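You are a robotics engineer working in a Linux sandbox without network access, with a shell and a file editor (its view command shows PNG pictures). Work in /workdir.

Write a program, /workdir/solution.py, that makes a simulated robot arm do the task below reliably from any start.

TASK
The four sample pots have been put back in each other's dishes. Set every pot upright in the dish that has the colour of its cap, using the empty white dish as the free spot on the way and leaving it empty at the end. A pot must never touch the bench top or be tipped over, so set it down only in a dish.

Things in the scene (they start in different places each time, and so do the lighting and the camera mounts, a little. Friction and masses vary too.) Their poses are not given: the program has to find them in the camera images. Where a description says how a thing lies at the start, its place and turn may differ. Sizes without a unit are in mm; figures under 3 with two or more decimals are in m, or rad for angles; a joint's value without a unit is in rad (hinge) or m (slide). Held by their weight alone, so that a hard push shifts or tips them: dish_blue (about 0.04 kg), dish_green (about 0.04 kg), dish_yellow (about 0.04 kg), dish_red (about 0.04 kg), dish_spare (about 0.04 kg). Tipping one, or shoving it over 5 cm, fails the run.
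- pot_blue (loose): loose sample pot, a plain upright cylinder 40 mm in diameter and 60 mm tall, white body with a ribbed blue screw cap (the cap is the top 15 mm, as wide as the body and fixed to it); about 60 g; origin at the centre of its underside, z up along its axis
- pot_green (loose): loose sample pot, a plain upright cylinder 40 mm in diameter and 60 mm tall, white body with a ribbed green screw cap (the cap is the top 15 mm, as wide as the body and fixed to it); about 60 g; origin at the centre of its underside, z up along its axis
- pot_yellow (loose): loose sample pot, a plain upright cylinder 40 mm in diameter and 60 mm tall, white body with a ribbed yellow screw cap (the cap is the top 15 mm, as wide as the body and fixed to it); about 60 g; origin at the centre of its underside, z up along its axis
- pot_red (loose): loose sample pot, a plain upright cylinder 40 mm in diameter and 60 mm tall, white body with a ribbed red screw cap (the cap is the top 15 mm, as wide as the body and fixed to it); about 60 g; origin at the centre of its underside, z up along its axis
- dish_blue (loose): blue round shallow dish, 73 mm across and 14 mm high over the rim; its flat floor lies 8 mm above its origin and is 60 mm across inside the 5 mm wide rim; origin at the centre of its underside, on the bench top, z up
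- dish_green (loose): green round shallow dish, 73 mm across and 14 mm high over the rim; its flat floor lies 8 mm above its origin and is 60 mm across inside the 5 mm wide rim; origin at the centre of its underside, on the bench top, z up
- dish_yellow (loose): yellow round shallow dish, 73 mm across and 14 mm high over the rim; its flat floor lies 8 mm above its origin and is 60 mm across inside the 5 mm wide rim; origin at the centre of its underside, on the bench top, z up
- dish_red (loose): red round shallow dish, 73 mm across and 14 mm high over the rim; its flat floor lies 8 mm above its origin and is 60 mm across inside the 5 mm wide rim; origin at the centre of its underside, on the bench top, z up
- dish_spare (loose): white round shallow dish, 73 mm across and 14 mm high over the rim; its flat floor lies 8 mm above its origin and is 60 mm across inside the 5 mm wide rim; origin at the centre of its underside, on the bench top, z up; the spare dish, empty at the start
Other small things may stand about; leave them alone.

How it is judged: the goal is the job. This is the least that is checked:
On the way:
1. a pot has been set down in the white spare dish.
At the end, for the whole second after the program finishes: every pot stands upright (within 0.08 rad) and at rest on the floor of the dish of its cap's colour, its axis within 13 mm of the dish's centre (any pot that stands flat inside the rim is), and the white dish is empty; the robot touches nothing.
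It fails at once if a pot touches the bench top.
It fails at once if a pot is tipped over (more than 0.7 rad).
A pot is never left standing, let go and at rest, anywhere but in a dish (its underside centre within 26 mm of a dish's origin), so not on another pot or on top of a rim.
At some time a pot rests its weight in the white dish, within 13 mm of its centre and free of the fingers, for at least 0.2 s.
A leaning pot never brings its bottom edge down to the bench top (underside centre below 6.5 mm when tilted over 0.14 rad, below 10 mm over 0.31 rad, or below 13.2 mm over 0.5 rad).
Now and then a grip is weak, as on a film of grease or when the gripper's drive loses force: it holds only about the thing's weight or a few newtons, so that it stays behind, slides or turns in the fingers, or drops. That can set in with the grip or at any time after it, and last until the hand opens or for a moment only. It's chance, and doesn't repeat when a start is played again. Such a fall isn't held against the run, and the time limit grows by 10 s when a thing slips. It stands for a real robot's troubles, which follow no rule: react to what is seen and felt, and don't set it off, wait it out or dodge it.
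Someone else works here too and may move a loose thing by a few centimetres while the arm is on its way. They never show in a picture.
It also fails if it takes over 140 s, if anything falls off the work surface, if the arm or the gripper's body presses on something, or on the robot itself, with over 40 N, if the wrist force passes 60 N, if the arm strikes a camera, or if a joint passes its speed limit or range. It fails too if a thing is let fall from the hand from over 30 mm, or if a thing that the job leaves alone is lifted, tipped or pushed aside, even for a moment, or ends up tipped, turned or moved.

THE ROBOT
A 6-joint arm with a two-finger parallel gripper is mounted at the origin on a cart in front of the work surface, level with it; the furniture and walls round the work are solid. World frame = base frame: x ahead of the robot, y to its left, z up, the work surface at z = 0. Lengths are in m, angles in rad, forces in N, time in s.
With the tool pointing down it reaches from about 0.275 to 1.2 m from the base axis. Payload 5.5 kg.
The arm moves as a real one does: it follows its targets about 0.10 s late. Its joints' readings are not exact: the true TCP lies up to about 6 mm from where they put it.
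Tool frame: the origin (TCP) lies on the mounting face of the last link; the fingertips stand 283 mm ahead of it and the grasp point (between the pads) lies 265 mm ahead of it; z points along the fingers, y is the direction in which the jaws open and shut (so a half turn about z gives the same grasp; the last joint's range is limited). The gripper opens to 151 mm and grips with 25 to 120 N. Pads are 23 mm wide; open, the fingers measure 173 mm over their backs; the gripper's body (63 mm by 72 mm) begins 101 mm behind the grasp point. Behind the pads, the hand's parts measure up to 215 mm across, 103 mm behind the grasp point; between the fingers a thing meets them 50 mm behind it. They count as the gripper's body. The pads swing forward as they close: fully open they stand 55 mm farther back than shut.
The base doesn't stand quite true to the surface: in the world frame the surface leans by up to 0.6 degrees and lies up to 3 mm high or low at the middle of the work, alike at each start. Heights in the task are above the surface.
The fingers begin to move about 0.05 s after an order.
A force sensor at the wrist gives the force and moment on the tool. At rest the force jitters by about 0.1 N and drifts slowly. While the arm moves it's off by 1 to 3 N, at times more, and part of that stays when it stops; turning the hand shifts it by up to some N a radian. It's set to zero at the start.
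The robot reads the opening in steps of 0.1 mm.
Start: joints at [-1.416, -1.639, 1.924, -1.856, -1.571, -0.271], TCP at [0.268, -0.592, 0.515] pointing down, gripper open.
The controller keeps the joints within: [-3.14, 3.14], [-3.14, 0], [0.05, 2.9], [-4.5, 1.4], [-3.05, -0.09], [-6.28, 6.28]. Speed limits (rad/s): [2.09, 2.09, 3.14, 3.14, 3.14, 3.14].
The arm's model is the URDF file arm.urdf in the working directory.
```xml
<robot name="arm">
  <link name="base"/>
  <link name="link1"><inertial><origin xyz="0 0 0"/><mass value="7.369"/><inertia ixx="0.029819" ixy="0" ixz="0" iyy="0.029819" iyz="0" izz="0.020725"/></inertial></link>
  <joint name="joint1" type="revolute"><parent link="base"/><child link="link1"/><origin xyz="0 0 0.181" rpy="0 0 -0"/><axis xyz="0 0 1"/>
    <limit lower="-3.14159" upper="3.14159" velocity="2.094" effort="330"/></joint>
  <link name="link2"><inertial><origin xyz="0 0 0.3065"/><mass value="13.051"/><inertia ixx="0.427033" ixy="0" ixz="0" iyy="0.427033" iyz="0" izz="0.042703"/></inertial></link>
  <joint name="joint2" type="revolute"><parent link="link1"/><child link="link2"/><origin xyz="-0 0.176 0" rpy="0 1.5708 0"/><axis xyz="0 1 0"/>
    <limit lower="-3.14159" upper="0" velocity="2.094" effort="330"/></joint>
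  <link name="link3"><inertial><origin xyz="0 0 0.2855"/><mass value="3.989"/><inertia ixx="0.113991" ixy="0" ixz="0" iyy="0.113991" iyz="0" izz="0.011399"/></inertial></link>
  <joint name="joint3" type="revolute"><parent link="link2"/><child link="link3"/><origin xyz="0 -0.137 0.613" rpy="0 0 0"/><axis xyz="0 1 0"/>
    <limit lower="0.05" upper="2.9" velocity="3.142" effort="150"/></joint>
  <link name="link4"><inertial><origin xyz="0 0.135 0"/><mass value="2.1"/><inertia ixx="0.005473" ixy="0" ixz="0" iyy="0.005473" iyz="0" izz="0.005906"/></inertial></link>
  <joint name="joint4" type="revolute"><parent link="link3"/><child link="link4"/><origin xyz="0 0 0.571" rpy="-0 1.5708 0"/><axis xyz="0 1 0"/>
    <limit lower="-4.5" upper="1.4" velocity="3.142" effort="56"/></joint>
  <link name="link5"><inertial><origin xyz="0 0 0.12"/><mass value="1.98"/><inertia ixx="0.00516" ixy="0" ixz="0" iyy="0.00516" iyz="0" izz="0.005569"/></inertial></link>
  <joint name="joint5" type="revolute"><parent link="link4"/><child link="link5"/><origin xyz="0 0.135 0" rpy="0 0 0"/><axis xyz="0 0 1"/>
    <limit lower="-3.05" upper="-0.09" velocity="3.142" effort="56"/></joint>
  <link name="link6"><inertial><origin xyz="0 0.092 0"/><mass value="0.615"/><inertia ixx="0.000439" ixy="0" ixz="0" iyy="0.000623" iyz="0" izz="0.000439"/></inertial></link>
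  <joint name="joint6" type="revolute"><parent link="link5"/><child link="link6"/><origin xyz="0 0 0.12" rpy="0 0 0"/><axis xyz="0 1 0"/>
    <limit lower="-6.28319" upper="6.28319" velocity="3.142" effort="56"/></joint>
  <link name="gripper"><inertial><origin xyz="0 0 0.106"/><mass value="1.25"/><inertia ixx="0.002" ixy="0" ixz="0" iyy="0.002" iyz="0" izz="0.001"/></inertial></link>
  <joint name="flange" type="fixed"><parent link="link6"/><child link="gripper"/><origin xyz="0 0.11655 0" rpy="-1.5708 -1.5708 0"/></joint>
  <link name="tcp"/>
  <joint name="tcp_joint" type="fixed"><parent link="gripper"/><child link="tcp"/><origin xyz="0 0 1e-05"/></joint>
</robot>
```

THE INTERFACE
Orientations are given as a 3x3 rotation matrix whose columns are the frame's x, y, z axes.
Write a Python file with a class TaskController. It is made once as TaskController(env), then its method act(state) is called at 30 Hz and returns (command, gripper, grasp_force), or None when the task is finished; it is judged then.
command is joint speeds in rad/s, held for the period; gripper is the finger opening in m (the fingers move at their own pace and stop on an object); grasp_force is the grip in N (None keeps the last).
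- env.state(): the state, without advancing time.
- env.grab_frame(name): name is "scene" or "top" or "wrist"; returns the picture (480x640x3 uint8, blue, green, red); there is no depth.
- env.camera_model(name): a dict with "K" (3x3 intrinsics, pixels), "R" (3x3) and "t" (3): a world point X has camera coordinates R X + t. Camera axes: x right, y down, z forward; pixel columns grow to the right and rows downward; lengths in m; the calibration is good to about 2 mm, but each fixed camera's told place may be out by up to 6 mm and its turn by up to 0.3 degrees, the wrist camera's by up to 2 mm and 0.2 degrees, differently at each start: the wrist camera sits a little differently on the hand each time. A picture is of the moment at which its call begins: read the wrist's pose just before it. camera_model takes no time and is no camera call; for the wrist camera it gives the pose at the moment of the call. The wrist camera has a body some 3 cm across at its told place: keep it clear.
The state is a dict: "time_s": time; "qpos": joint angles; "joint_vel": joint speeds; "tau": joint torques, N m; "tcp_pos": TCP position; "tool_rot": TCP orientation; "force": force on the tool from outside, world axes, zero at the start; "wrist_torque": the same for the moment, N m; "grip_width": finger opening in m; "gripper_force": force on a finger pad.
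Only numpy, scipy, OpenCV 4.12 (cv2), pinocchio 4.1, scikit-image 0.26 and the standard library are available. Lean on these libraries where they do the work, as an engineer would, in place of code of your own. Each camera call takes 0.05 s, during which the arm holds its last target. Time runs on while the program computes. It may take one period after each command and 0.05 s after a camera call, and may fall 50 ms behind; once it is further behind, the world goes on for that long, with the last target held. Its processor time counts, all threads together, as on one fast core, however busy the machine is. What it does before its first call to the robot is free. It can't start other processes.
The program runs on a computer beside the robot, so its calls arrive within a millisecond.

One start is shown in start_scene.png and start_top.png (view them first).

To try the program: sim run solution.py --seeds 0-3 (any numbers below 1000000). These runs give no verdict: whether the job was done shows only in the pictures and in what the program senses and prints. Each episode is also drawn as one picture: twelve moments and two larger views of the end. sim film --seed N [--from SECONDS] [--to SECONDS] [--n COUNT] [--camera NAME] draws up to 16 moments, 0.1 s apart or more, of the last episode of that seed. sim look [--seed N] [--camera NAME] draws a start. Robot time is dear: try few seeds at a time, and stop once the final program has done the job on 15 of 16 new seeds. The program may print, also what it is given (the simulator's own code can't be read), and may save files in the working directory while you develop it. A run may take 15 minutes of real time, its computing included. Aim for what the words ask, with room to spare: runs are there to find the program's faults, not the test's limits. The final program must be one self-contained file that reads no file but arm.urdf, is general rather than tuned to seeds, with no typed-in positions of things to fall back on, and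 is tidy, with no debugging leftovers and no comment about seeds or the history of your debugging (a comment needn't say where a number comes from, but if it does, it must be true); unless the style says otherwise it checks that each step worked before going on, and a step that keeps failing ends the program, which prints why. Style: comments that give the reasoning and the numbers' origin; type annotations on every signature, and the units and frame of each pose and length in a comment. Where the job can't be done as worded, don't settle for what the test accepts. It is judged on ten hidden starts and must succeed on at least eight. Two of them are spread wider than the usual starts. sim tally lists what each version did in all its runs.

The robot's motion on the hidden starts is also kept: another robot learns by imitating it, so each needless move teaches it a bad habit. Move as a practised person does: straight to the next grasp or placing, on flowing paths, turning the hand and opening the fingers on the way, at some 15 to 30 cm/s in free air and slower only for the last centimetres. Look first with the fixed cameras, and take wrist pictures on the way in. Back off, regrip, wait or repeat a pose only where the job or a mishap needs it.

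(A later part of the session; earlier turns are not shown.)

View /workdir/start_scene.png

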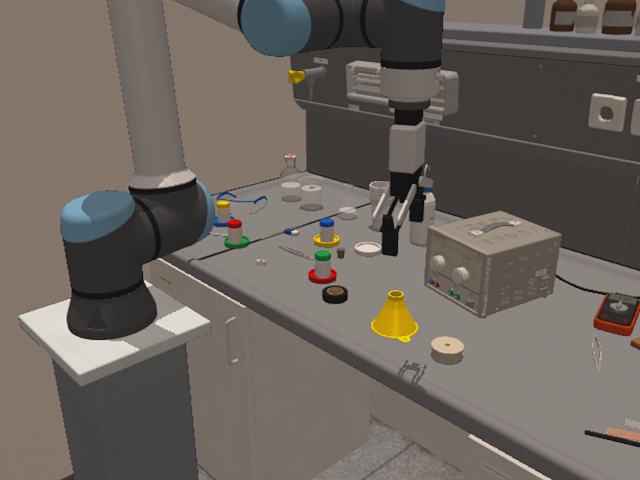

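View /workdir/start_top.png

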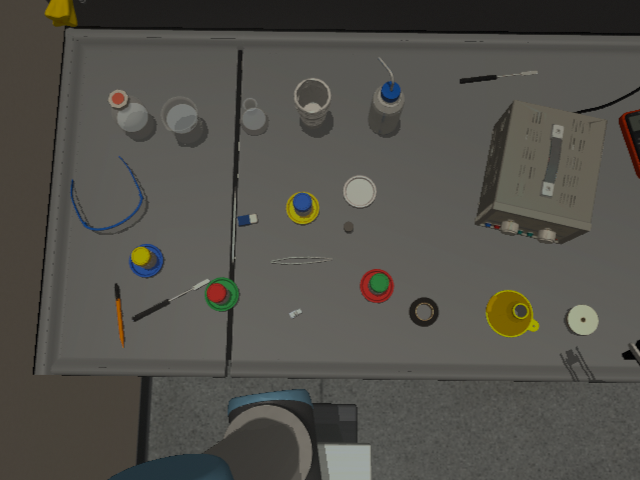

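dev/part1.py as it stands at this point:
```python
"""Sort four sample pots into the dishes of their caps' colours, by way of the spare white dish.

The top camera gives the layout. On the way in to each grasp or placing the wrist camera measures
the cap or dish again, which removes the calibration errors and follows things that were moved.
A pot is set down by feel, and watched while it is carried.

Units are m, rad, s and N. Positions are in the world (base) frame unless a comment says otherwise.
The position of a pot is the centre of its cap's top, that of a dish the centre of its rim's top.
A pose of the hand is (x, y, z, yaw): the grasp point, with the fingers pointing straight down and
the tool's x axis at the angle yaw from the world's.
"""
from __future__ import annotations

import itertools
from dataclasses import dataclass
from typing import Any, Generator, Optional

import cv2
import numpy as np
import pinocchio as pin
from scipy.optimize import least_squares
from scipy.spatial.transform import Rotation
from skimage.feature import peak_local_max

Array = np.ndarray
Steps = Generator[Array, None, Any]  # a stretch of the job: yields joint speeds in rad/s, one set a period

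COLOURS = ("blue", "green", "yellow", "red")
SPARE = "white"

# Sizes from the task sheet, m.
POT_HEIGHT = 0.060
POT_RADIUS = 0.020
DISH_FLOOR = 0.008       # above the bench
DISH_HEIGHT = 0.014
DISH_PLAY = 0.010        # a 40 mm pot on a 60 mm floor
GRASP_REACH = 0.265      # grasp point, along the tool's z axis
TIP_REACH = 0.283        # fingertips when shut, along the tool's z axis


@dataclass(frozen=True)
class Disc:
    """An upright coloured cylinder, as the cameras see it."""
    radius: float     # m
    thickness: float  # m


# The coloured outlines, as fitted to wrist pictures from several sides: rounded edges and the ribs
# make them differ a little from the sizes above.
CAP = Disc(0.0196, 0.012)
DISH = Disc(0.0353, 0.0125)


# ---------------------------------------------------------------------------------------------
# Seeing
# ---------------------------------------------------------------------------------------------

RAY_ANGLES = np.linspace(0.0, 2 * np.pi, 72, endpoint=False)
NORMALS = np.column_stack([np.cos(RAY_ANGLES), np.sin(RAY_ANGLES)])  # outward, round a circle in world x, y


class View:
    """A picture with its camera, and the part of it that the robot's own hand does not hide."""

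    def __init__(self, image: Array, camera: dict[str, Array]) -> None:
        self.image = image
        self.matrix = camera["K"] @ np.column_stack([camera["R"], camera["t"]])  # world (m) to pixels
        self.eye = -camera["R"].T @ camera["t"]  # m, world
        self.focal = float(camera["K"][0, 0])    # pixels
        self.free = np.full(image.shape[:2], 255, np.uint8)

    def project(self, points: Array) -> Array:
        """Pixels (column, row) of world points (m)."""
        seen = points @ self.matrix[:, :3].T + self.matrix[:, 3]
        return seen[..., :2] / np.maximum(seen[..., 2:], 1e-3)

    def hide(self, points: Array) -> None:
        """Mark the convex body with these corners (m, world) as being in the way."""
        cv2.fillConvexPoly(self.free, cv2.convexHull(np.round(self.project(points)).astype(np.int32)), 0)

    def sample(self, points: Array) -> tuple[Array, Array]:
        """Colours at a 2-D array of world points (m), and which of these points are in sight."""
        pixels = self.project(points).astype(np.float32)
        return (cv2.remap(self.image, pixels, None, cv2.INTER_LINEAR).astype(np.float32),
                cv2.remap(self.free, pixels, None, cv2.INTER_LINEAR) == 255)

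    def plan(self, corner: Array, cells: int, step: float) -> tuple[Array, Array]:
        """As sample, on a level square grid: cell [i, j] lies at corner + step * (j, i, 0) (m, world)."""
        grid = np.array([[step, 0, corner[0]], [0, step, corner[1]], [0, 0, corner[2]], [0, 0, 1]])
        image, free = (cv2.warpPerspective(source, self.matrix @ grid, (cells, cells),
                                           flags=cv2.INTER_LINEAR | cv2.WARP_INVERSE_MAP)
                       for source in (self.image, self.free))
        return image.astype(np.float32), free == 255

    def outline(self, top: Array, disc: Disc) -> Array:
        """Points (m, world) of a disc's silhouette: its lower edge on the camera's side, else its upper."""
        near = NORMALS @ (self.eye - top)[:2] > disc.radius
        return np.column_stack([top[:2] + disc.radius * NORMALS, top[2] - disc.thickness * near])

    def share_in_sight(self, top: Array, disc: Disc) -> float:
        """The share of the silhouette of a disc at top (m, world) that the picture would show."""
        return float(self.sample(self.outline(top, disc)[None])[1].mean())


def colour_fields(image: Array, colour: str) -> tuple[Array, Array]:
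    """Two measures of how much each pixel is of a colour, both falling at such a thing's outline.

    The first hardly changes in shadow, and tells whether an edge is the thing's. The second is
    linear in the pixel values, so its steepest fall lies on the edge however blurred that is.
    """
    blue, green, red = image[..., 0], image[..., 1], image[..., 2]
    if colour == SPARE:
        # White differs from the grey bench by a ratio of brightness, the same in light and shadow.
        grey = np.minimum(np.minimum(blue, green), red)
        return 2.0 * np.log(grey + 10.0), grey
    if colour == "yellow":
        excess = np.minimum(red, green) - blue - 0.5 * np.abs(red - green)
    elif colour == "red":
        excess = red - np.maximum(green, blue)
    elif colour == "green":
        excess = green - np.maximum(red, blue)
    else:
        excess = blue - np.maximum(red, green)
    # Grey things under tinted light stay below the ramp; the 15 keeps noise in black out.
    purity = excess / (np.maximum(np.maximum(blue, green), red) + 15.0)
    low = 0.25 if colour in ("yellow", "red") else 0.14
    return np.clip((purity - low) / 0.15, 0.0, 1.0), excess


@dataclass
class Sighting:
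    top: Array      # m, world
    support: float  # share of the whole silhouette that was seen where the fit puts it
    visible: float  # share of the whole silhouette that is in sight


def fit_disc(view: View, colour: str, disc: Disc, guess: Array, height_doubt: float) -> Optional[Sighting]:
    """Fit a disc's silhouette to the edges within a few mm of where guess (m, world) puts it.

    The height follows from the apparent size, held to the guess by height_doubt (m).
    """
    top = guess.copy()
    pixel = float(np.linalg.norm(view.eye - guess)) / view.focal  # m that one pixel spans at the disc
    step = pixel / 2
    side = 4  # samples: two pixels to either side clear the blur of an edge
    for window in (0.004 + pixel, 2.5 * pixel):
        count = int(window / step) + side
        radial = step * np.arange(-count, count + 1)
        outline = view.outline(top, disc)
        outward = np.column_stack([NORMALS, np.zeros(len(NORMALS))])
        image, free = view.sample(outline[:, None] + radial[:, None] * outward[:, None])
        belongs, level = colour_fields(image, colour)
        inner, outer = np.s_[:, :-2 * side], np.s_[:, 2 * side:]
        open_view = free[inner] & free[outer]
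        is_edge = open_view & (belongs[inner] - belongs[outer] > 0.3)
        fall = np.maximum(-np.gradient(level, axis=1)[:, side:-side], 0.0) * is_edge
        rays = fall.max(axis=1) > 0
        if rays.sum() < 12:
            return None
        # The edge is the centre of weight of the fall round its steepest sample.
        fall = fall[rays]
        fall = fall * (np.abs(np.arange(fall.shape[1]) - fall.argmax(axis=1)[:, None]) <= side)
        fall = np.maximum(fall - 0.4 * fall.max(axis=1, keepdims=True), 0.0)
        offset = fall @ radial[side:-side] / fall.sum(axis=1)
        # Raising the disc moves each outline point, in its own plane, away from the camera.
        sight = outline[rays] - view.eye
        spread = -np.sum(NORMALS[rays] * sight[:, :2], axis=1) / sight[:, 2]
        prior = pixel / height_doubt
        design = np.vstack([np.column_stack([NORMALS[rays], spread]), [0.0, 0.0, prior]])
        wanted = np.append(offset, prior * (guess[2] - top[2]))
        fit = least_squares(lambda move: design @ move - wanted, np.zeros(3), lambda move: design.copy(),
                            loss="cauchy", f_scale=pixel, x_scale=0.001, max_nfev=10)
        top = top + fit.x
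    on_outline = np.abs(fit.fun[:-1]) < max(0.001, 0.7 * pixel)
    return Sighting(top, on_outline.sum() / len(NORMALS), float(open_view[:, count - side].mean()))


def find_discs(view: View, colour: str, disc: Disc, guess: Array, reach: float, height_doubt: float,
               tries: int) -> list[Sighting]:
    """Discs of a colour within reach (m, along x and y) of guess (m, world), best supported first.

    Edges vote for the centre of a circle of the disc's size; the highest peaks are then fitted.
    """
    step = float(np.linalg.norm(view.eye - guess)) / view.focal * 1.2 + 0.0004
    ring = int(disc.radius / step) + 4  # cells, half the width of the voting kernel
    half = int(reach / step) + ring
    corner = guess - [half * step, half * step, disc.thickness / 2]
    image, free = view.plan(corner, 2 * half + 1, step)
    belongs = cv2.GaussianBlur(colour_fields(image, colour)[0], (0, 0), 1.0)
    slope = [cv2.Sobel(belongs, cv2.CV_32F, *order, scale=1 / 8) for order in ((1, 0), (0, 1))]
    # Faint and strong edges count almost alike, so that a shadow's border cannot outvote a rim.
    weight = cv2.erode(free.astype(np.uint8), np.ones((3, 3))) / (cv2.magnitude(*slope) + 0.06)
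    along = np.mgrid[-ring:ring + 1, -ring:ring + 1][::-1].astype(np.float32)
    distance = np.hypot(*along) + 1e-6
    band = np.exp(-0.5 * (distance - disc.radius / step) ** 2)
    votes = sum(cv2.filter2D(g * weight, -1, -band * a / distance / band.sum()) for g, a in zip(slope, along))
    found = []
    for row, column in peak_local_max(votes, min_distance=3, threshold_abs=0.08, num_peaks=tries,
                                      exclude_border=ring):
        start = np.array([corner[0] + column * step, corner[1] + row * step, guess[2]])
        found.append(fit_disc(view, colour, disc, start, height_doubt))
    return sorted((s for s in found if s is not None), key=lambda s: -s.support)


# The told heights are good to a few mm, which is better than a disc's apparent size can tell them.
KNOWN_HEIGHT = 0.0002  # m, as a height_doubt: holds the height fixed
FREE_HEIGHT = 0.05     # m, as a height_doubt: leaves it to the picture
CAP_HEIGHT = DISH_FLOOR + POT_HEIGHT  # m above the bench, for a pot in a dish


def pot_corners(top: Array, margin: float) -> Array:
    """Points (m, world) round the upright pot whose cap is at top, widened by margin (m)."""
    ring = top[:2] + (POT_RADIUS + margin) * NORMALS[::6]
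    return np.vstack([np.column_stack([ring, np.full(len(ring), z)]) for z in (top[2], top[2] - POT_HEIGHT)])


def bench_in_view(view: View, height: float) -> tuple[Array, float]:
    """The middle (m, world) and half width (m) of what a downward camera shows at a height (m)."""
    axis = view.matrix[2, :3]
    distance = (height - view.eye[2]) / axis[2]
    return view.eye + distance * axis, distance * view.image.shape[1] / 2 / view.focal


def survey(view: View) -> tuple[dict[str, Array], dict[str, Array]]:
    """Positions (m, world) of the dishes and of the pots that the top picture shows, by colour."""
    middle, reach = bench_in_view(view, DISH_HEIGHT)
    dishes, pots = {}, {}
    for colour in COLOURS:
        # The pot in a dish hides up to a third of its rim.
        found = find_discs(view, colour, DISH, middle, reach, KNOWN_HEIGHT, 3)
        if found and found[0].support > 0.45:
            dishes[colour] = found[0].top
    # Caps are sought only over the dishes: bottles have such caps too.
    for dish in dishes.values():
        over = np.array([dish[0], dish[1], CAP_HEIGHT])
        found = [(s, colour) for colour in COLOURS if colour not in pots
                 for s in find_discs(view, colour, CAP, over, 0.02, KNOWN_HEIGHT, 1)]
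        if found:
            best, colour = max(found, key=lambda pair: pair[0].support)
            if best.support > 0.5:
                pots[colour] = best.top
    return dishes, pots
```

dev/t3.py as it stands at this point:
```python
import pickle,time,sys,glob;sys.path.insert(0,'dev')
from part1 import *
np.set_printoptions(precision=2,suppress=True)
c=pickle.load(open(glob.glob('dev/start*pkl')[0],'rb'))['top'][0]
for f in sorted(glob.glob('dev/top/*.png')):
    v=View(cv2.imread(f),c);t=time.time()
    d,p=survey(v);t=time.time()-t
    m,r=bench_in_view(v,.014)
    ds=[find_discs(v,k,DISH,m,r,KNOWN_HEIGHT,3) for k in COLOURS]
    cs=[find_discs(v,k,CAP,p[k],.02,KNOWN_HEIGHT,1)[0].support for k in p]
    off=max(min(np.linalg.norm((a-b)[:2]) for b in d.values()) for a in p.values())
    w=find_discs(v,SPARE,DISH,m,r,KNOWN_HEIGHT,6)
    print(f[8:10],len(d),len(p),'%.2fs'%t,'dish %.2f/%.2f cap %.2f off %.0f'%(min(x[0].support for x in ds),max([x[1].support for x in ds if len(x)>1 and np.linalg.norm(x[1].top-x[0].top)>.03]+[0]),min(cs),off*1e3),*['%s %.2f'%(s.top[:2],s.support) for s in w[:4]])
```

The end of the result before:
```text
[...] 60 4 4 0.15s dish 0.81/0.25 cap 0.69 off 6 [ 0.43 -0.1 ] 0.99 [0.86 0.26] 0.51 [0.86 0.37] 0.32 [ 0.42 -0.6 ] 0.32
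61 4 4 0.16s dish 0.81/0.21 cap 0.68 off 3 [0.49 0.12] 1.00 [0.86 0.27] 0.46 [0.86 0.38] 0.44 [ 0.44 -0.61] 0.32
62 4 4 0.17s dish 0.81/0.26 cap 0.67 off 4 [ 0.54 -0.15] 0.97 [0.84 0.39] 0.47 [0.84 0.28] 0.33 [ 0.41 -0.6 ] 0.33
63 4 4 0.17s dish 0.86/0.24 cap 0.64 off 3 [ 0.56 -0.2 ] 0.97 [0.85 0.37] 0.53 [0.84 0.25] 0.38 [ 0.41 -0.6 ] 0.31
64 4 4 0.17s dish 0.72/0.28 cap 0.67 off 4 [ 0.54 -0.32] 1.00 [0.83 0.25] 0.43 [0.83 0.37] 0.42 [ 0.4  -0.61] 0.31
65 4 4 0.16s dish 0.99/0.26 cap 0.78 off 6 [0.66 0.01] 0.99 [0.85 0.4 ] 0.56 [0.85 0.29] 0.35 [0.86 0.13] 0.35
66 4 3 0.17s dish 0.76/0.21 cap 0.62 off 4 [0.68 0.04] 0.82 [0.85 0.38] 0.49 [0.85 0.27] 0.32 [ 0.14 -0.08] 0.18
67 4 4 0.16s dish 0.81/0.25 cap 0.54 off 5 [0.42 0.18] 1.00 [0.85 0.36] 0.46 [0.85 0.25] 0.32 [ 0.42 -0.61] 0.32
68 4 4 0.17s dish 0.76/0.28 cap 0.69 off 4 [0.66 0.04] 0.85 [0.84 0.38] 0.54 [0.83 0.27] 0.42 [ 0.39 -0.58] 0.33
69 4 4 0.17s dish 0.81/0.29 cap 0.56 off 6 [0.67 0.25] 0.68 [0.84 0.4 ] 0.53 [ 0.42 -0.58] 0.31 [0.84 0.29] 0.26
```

```bash
cd /workdir; sed -i 's/max(0.001, 0.7 \* pixel)/max(0.0012, pixel)/' dev/part1.py; python dev/t3.py | awk '{print}' | sort -k7 -n | head -70 | cut -c1-110;  python -c "
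import cv2,numpy as np
t=[]
for s,(x,y) in [(19,(0.71,.05)),(57,(.65,.19)),(69,(.67,.25)),(10,(.7,-.1)),(20,(.85,.41)),(20,(.47,-.15)),(18,(.59,-.3))]:
  im=cv2.imread(f'dev/top/{s}.png');u=int(318-(y+.046)*470);v=int(347-(x-.34)*470);t.append(cv2.resize(im[v-35:v+35,u-35:u+35],None,fx=4,fy=4,interpolation=0))
cv2.imwrite('/tmp/m.png',np.vstack([np.hstack(t),cv2.resize(cv2.imread('dev/top/66.png')[110:340,100:500],(1960,1127),interpolation=0)]))"
```

View /tmp/m.png

```text
10 4 4 0.16s dish 0.79/0.32 cap 0.93 off 3 [ 0.7 -0.1] 0.97 [0.85 0.41] 0.58 [ 0.81 -0.72] 0.42 [0.87 0.14] 0.
11 4 4 0.16s dish 0.81/0.31 cap 0.86 off 4 [0.51 0.13] 1.00 [0.84 0.38] 0.56 [0.84 0.27] 0.46 [ 0.4 -0.6] 0.40
12 4 4 0.16s dish 0.82/0.35 cap 0.74 off 6 [ 0.46 -0.14] 1.00 [0.87 0.38] 0.54 [0.85 0.27] 0.50 [ 0.41 -0.57] 
13 4 4 0.16s dish 0.89/0.32 cap 0.89 off 6 [0.64 0.21] 1.00 [0.87 0.39] 0.60 [0.87 0.28] 0.50 [ 0.45 -0.61] 0.
14 4 4 0.16s dish 0.82/0.47 cap 0.97 off 5 [ 0.6  -0.01] 1.00 [0.83 0.39] 0.54 [ 0.42 -0.61] 0.42 [ 0.34 -0.45
15 4 4 0.16s dish 0.79/0.33 cap 0.76 off 3 [ 0.72 -0.13] 1.00 [0.85 0.27] 0.46 [0.85 0.38] 0.42 [ 0.43 -0.61] 
16 4 4 0.16s dish 0.81/0.29 cap 0.78 off 4 [0.71 0.01] 1.00 [0.86 0.38] 0.51 [0.85 0.26] 0.49 [ 0.43 -0.6 ] 0.
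17 4 4 0.15s dish 0.78/0.26 cap 0.82 off 3 [0.46 0.21] 0.89 [0.87 0.28] 0.64 [0.87 0.4 ] 0.58 [ 0.44 -0.61] 0.
18 4 4 0.16s dish 0.74/0.31 cap 0.90 off 4 [ 0.59 -0.3 ] 1.00 [0.85 0.37] 0.54 [0.85 0.26] 0.47 [ 0.09 -0.12] 
19 4 4 0.15s dish 0.79/0.39 cap 0.71 off 4 [0.71 0.05] 0.86 [0.84 0.39] 0.53 [0.83 0.28] 0.46 [ 0.43 -0.59] 0.
20 4 4 0.16s dish 0.82/0.32 cap 0.96 off 6 [ 0.47 -0.15] 0.93 [0.85 0.41] 0.68 [ 0.87 -0.15] 0.58 [0.85 0.3 ] 
21 4 4 0.17s dish 0.78/0.35 cap 0.72 off 4 [ 0.46 -0.08] 1.00 [0.85 0.39] 0.57 [0.84 0.28] 0.46 [ 0.4  -0.57] 
22 4 4 0.17s dish 0.79/0.38 cap 0.69 off 4 [0.61 0.04] 1.00 [0.84 0.37] 0.58 [0.83 0.26] 0.49 [ 0.4  -0.59] 0.
23 4 4 0.16s dish 0.83/0.28 cap 0.97 off 5 [0.7  0.25] 1.00 [0.88 0.4 ] 0.60 [0.87 0.28] 0.50 [ 0.42 -0.55] 0.
24 4 4 0.16s dish 0.82/0.29 cap 0.79 off 3 [ 0.62 -0.23] 1.00 [0.87 0.27] 0.46 [0.87 0.38] 0.43 [ 0.43 -0.61] 
25 4 4 0.16s dish 0.82/0.35 cap 0.78 off 5 [ 0.67 -0.  ] 0.96 [0.87 0.39] 0.58 [0.86 0.28] 0.47 [ 0.42 -0.57] 
26 4 4 0.15s dish 0.97/0.38 cap 0.81 off 5 [ 0.46 -0.12] 1.00 [0.85 0.39] 0.54 [0.84 0.28] 0.46 [ 0.42 -0.59] 
27 4 4 0.15s dish 0.89/0.31 cap 0.81 off 6 [0.64 0.27] 1.00 [0.88 0.39] 0.57 [0.87 0.28] 0.39 [ 0.13 -0.05] 0.
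28 4 4 0.15s dish 0.78/0.35 cap 0.79 off 4 [ 0.54 -0.12] 1.00 [0.84 0.41] 0.46 [0.85 0.31] 0.43 [ 0.44 -0.58] 
29 4 4 0.15s dish 0.81/0.43 cap 0.74 off 4 [0.44 0.12] 1.00 [0.84 0.38] 0.56 [0.83 0.27] 0.51 [ 0.41 -0.6 ] 0.
30 4 4 0.15s dish 0.83/0.28 cap 0.83 off 6 [ 0.42 -0.14] 1.00 [0.87 0.37] 0.60 [0.88 0.1 ] 0.44 [ 0.43 -0.59] 
31 4 4 0.15s dish 0.82/0.35 cap 0.78 off 4 [0.48 0.2 ] 0.94 [0.86 0.39] 0.54 [0.86 0.28] 0.40 [ 0.43 -0.58] 0.
32 4 4 0.15s dish 0.85/0.33 cap 0.68 off 6 [ 0.69 -0.02] 0.99 [0.85 0.29] 0.44 [ 0.42 -0.58] 0.38 [0.17 0.28] 
33 4 4 0.16s dish 0.82/0.35 cap 0.79 off 4 [ 0.65 -0.02] 1.00 [0.82 0.37] 0.53 [0.82 0.26] 0.44 [ 0.4  -0.61] 
34 4 4 0.16s dish 0.83/0.35 cap 0.83 off 5 [ 0.61 -0.2 ] 1.00 [0.86 0.4 ] 0.57 [0.86 0.29] 0.53 [ 0.45 -0.6 ] 
35 4 4 0.15s dish 0.85/0.36 cap 0.92 off 4 [ 0.67 -0.01] 1.00 [0.86 0.39] 0.56 [0.86 0.28] 0.44 [ 0.42 -0.59] 
36 4 4 0.18s dish 0.85/0.38 cap 0.72 off 4 [0.51 0.3 ] 1.00 [0.84 0.37] 0.53 [0.83 0.26] 0.49 [ 0.42 -0.61] 0.
37 4 4 0.16s dish 0.83/0.29 cap 0.72 off 4 [ 0.46 -0.17] 0.99 [0.84 0.26] 0.54 [0.85 0.37] 0.51 [ 0.4  -0.59] 
38 4 4 0.17s dish 0.79/0.29 cap 0.67 off 5 [0.43 0.09] 1.00 [0.84 0.27] 0.49 [0.84 0.37] 0.42 [ 0.41 -0.61] 0.
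39 4 4 0.17s dish 0.81/0.33 cap 0.86 off 5 [ 0.69 -0.14] 1.00 [0.86 0.38] 0.56 [0.86 0.26] 0.51 [ 0.45 -0.61] 
40 4 4 0.17s dish 0.82/0.31 cap 0.79 off 3 [ 0.5  -0.18] 1.00 [0.85 0.25] 0.53 [0.86 0.36] 0.50 [ 0.4  -0.62] 
41 4 4 0.18s dish 0.93/0.39 cap 0.76 off 5 [ 0.44 -0.15] 1.00 [0.84 0.39] 0.54 [0.83 0.27] 0.46 [ 0.4  -0.59] 
42 4 4 0.16s dish 0.78/0.31 cap 0.68 off 5 [0.5  0.21] 0.97 [0.85 0.38] 0.46 [0.84 0.27] 0.39 [ 0.39 -0.58] 0.
43 4 4 0.16s dish 0.82/0.35 cap 0.71 off 7 [0.48 0.12] 1.00 [0.86 0.39] 0.60 [0.86 0.28] 0.39 [ 0.44 -0.6 ] 0.
44 4 4 0.15s dish 0.81/0.33 cap 0.85 off 5 [ 0.46 -0.12] 1.00 [0.85 0.38] 0.57 [0.84 0.27] 0.49 [ 0.43 -0.61] 
45 4 4 0.15s dish 0.81/0.42 cap 0.88 off 5 [0.44 0.12] 1.00 [0.84 0.39] 0.56 [0.83 0.28] 0.42 [ 0.42 -0.59] 0.
46 4 4 0.15s dish 0.79/0.25 cap 0.76 off 4 [ 0.62 -0.24] 1.00 [0.87 0.38] 0.53 [0.86 0.27] 0.46 [ 0.45 -0.61] 
47 4 4 0.16s dish 0.79/0.36 cap 0.79 off 5 [ 0.54 -0.14] 1.00 [0.85 0.27] 0.51 [0.85 0.38] 0.46 [ 0.45 -0.62] 
48 4 4 0.16s dish 0.90/0.40 cap 0.72 off 5 [0.46 0.22] 1.00 [0.83 0.38] 0.58 [0.83 0.28] 0.36 [ 0.42 -0.59] 0.
49 4 4 0.17s dish 0.89/0.28 cap 0.79 off 6 [ 0.57 -0.32] 1.00 [0.86 0.36] 0.57 [0.86 0.25] 0.46 [ 0.4 -0.6] 0.
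50 4 4 0.17s dish 0.82/0.33 cap 0.81 off 6 [0.41 0.19] 0.99 [0.86 0.38] 0.57 [0.85 0.27] 0.40 [ 0.41 -0.59] 0.
51 4 4 0.16s dish 0.79/0.36 cap 0.86 off 5 [ 0.64 -0.19] 1.00 [0.88 0.29] 0.61 [0.88 0.41] 0.56 [ 0.43 -0.57] 
52 4 4 0.14s dish 0.83/0.32 cap 0.97 off 2 [0.56 0.32] 1.00 [0.85 0.39] 0.61 [ 0.86 -0.16] 0.51 [0.85 0.28] 0.
53 4 4 0.15s dish 0.79/0.29 cap 0.81 off 4 [ 0.58 -0.21] 1.00 [0.86 0.35] 0.43 [ 0.42 -0.61] 0.42 [0.86 0.25] 
54 4 4 0.15s dish 0.85/0.38 cap 0.71 off 7 [ 0.52 -0.16] 1.00 [0.85 0.39] 0.56 [0.84 0.27] 0.46 [ 0.42 -0.58] 
55 4 4 0.15s dish 0.82/0.35 cap 0.83 off 7 [ 0.7  -0.16] 1.00 [0.85 0.41] 0.56 [0.85 0.3 ] 0.53 [ 0.85 -0.73] 
56 4 4 0.15s dish 0.81/0.40 cap 0.81 off 4 [0.69 0.11] 1.00 [0.84 0.4 ] 0.58 [ 0.85 -0.72] 0.40 [0.84 0.29] 0.
57 4 4 0.17s dish 0.78/0.38 cap 0.75 off 5 [0.65 0.19] 0.99 [0.83 0.37] 0.56 [0.83 0.25] 0.44 [ 0.41 -0.61] 0.
58 4 4 0.16s dish 0.83/0.33 cap 0.75 off 6 [0.4  0.24] 1.00 [0.87 0.41] 0.62 [0.86 0.3 ] 0.47 [ 0.43 -0.56] 0.
59 4 4 0.16s dish 0.85/0.40 cap 0.79 off 4 [ 0.44 -0.14] 0.99 [0.83 0.41] 0.49 [0.83 0.29] 0.35 [ 0.42 -0.57] 
60 4 4 0.16s dish 0.82/0.28 cap 0.74 off 6 [ 0.43 -0.1 ] 1.00 [0.86 0.26] 0.56 [ 0.42 -0.6 ] 0.42 [0.86 0.37] 
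61 4 4 0.17s dish 0.81/0.33 cap 0.78 off 3 [0.49 0.12] 1.00 [0.86 0.38] 0.51 [0.86 0.27] 0.49 [ 0.44 -0.61] 0.
62 4 4 0.16s dish 0.81/0.38 cap 0.81 off 4 [ 0.54 -0.15] 0.97 [0.84 0.39] 0.54 [0.84 0.28] 0.43 [ 0.41 -0.6 ] 
63 4 4 0.16s dish 0.92/0.36 cap 0.72 off 3 [ 0.56 -0.2 ] 1.00 [0.85 0.37] 0.57 [0.84 0.25] 0.47 [0.86 0.1 ] 0.
64 4 4 0.15s dish 0.79/0.39 cap 0.71 off 4 [ 0.54 -0.32] 1.00 [0.83 0.25] 0.47 [0.83 0.37] 0.46 [ 0.4  -0.61] 
65 4 4 0.15s dish 1.00/0.32 cap 0.90 off 6 [0.66 0.01] 1.00 [0.85 0.4 ] 0.64 [0.86 0.13] 0.47 [0.85 0.29] 0.46
66 4 4 0.16s dish 0.86/0.31 cap 0.76 off 4 [0.68 0.04] 1.00 [0.85 0.38] 0.57 [0.85 0.27] 0.43 [ 0.36 -0.47] 0.
67 4 4 0.15s dish 0.82/0.35 cap 0.72 off 5 [0.42 0.18] 1.00 [0.85 0.36] 0.53 [0.85 0.25] 0.46 [ 0.42 -0.61] 0.
68 4 4 0.15s dish 0.82/0.38 cap 0.74 off 4 [0.66 0.04] 1.00 [0.84 0.38] 0.57 [0.83 0.27] 0.46 [ 0.39 -0.58] 0.
69 4 4 0.16s dish 0.89/0.40 cap 0.74 off 6 [0.67 0.25] 0.97 [0.84 0.4 ] 0.56 [0.84 0.29] 0.44 [ 0.42 -0.58] 0.
```

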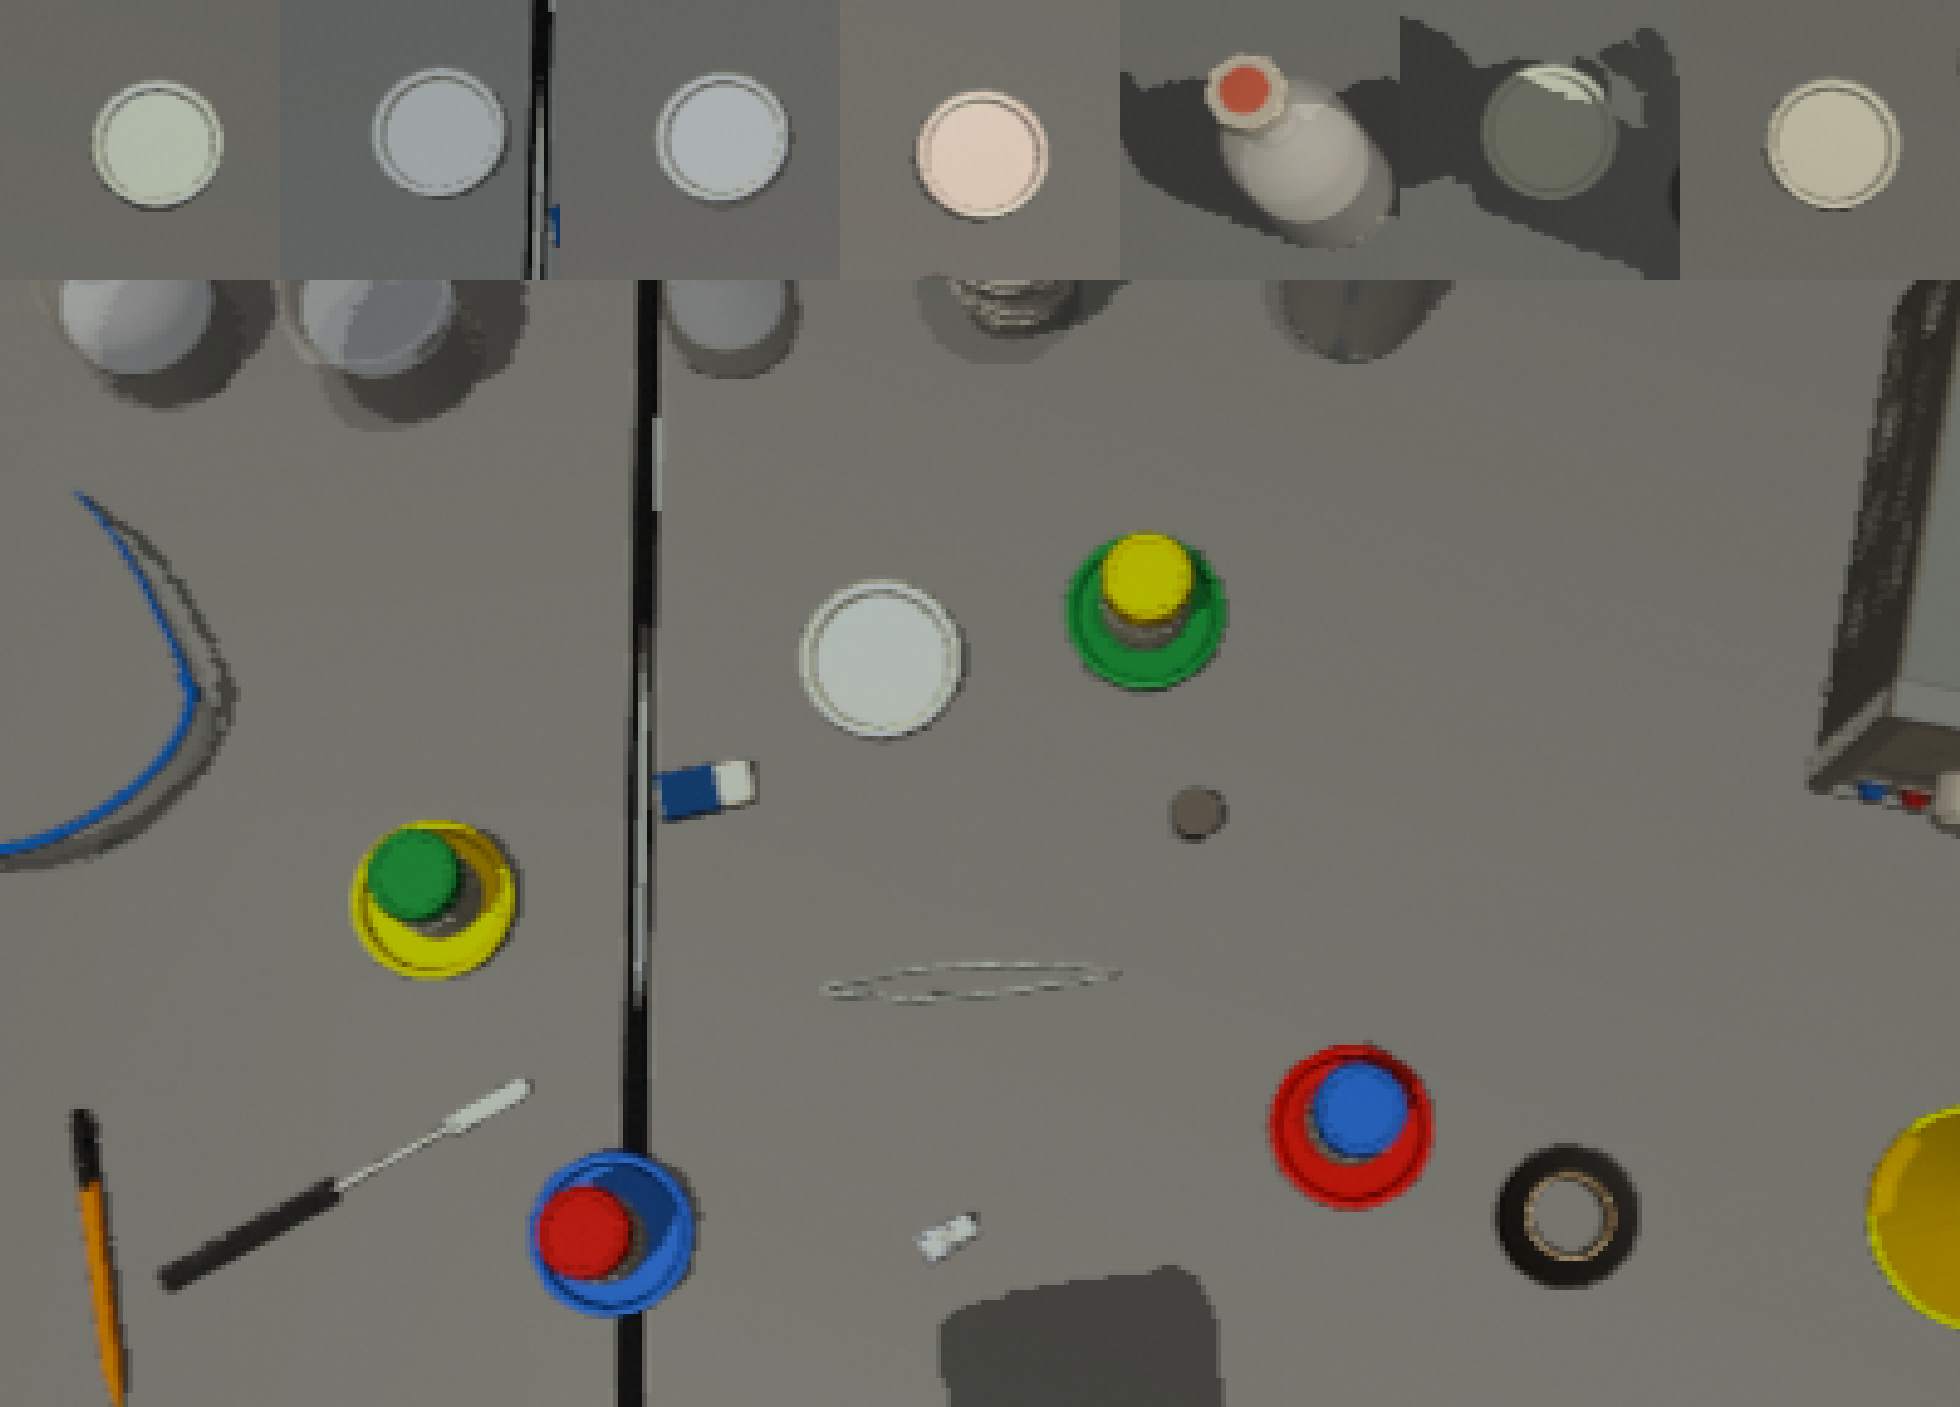

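```bash
cd /workdir; python - <<'E'
s=open('dev/part1.py').read()
s=s.replace('''DISH = Disc(0.0353, 0.0125)
''','''DISHES = {colour: Disc(0.0353, 0.0125) for colour in COLOURS}
DISHES[SPARE] = Disc(0.0353, 0.004)  # its shaded side wall looks like the bench; only the top stands out
''')
i=s.index('def survey(')
s=s[:i]+'''def survey(view: View) -> tuple[dict[str, Array], dict[str, Array]]:
    """Positions (m, world) of the dishes and of the pots that the top picture shows, by colour."""
    middle, reach = bench_in_view(view, DISH_HEIGHT)
    dishes, pots = {}, {}
    for colour in COLOURS:
        # The pot in a dish hides up to a third of its rim.
        found = find_discs(view, colour, DISHES[colour], middle, reach, KNOWN_HEIGHT, 3)
        if found and found[0].support > 0.5:
            dishes[colour] = found[0].top
    # Caps are sought only over the dishes: bottles have such caps too.
    for dish in dishes.values():
        over = np.array([dish[0], dish[1], CAP_HEIGHT])
        found = [(s, colour) for colour in COLOURS if colour not in pots
                 for s in find_discs(view, colour, CAP, over, 0.02, KNOWN_HEIGHT, 1)]
        if found:
            best, colour = max(found, key=lambda pair: pair[0].support)
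            if best.support > 0.4:
                pots[colour] = best.top
    # Glassware shows pale circles too; the spare dish has the fullest rim and stands near the others.
    merits = []
    for sighting in find_discs(view, SPARE, DISHES[SPARE], middle, reach, KNOWN_HEIGHT, 6):
        gap = min((float(np.linalg.norm(sighting.top - dish)) for dish in dishes.values()), default=0.0)
        if gap > 0.06 and sighting.support > 0.55:  # nearer than that it is a pale coloured dish
            merits.append((sighting.support - 0.5 * gap, sighting.top))
    if merits:
        dishes[SPARE] = max(merits, key=lambda pair: pair[0])[1]
    return dishes, pots


class Clutter:
    """How far each spot of the bench is from the bulky things that stand about on it."""

    STEP = 0.002  # m a cell, about one pixel of the top camera

    def __init__(self, view: View, dishes: dict[str, Array], pots: dict[str, Array]) -> None:
        middle, reach = bench_in_view(view, 0.0)
        self.corner = middle - [reach, reach, 0.0]  # m, world
        for top in pots.values():
            view.hide(pot_corners(top, 0.005))
        for colour, top in dishes.items():
            view.hide(view.outline(top, Disc(DISHES[colour].radius + 0.007, DISH_HEIGHT)))
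        image, free = view.plan(self.corner, int(2 * reach / self.STEP), self.STEP)
        # Bulky things show as patches full of edges; shadows, seams and thin tools only as lines.
        edges = cv2.Canny((70 * np.log(image / 8 + 1)).astype(np.uint8), 14, 28) * free.astype(np.uint8)
        patches = cv2.morphologyEx(edges, cv2.MORPH_CLOSE, cv2.getStructuringElement(cv2.MORPH_ELLIPSE, (13, 13)))
        patches = cv2.morphologyEx(patches, cv2.MORPH_OPEN, cv2.getStructuringElement(cv2.MORPH_ELLIPSE, (13, 13)))
        self.distance = cv2.distanceTransform(255 - patches, cv2.DIST_L2, 3) * self.STEP

    def room(self, points: Array) -> Array:
        """Distance (m) to the nearest bulky thing from each of these points (x, y in m, world)."""
        cells = np.clip(np.round((points - self.corner[:2]) / self.STEP).astype(int), 0, len(self.distance) - 1)
        return self.distance[cells[..., 1], cells[..., 0]]
'''
open('dev/part1.py','w').write(s)
E
cat > dev/t4.py <<'E'
import pickle,time,sys,glob;sys.path.insert(0,'dev')
from part1 import *
c=pickle.load(open(glob.glob('dev/start*pkl')[0],'rb'))['top'][0]
T=[]
for f in sorted(glob.glob('dev/top/*.png')):
    v=View(cv2.imread(f),c)
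    d,p=survey(v);assert len(d)==5 and len(p)==4
    k=Clutter(v,d,p)
    im=v.plan(k.corner,len(k.distance),k.STEP)[0];im[k.distance==0,2]+=90
    T.append(np.rot90(np.clip(im,0,255).astype(np.uint8))[:,::-1][140:460,120:560])
cv2.imwrite('/tmp/m.png',np.vstack([np.hstack(T[k*5:k*5+5]) for k in range(5)]))
E
python dev/t4.py
```

View /tmp/m.png

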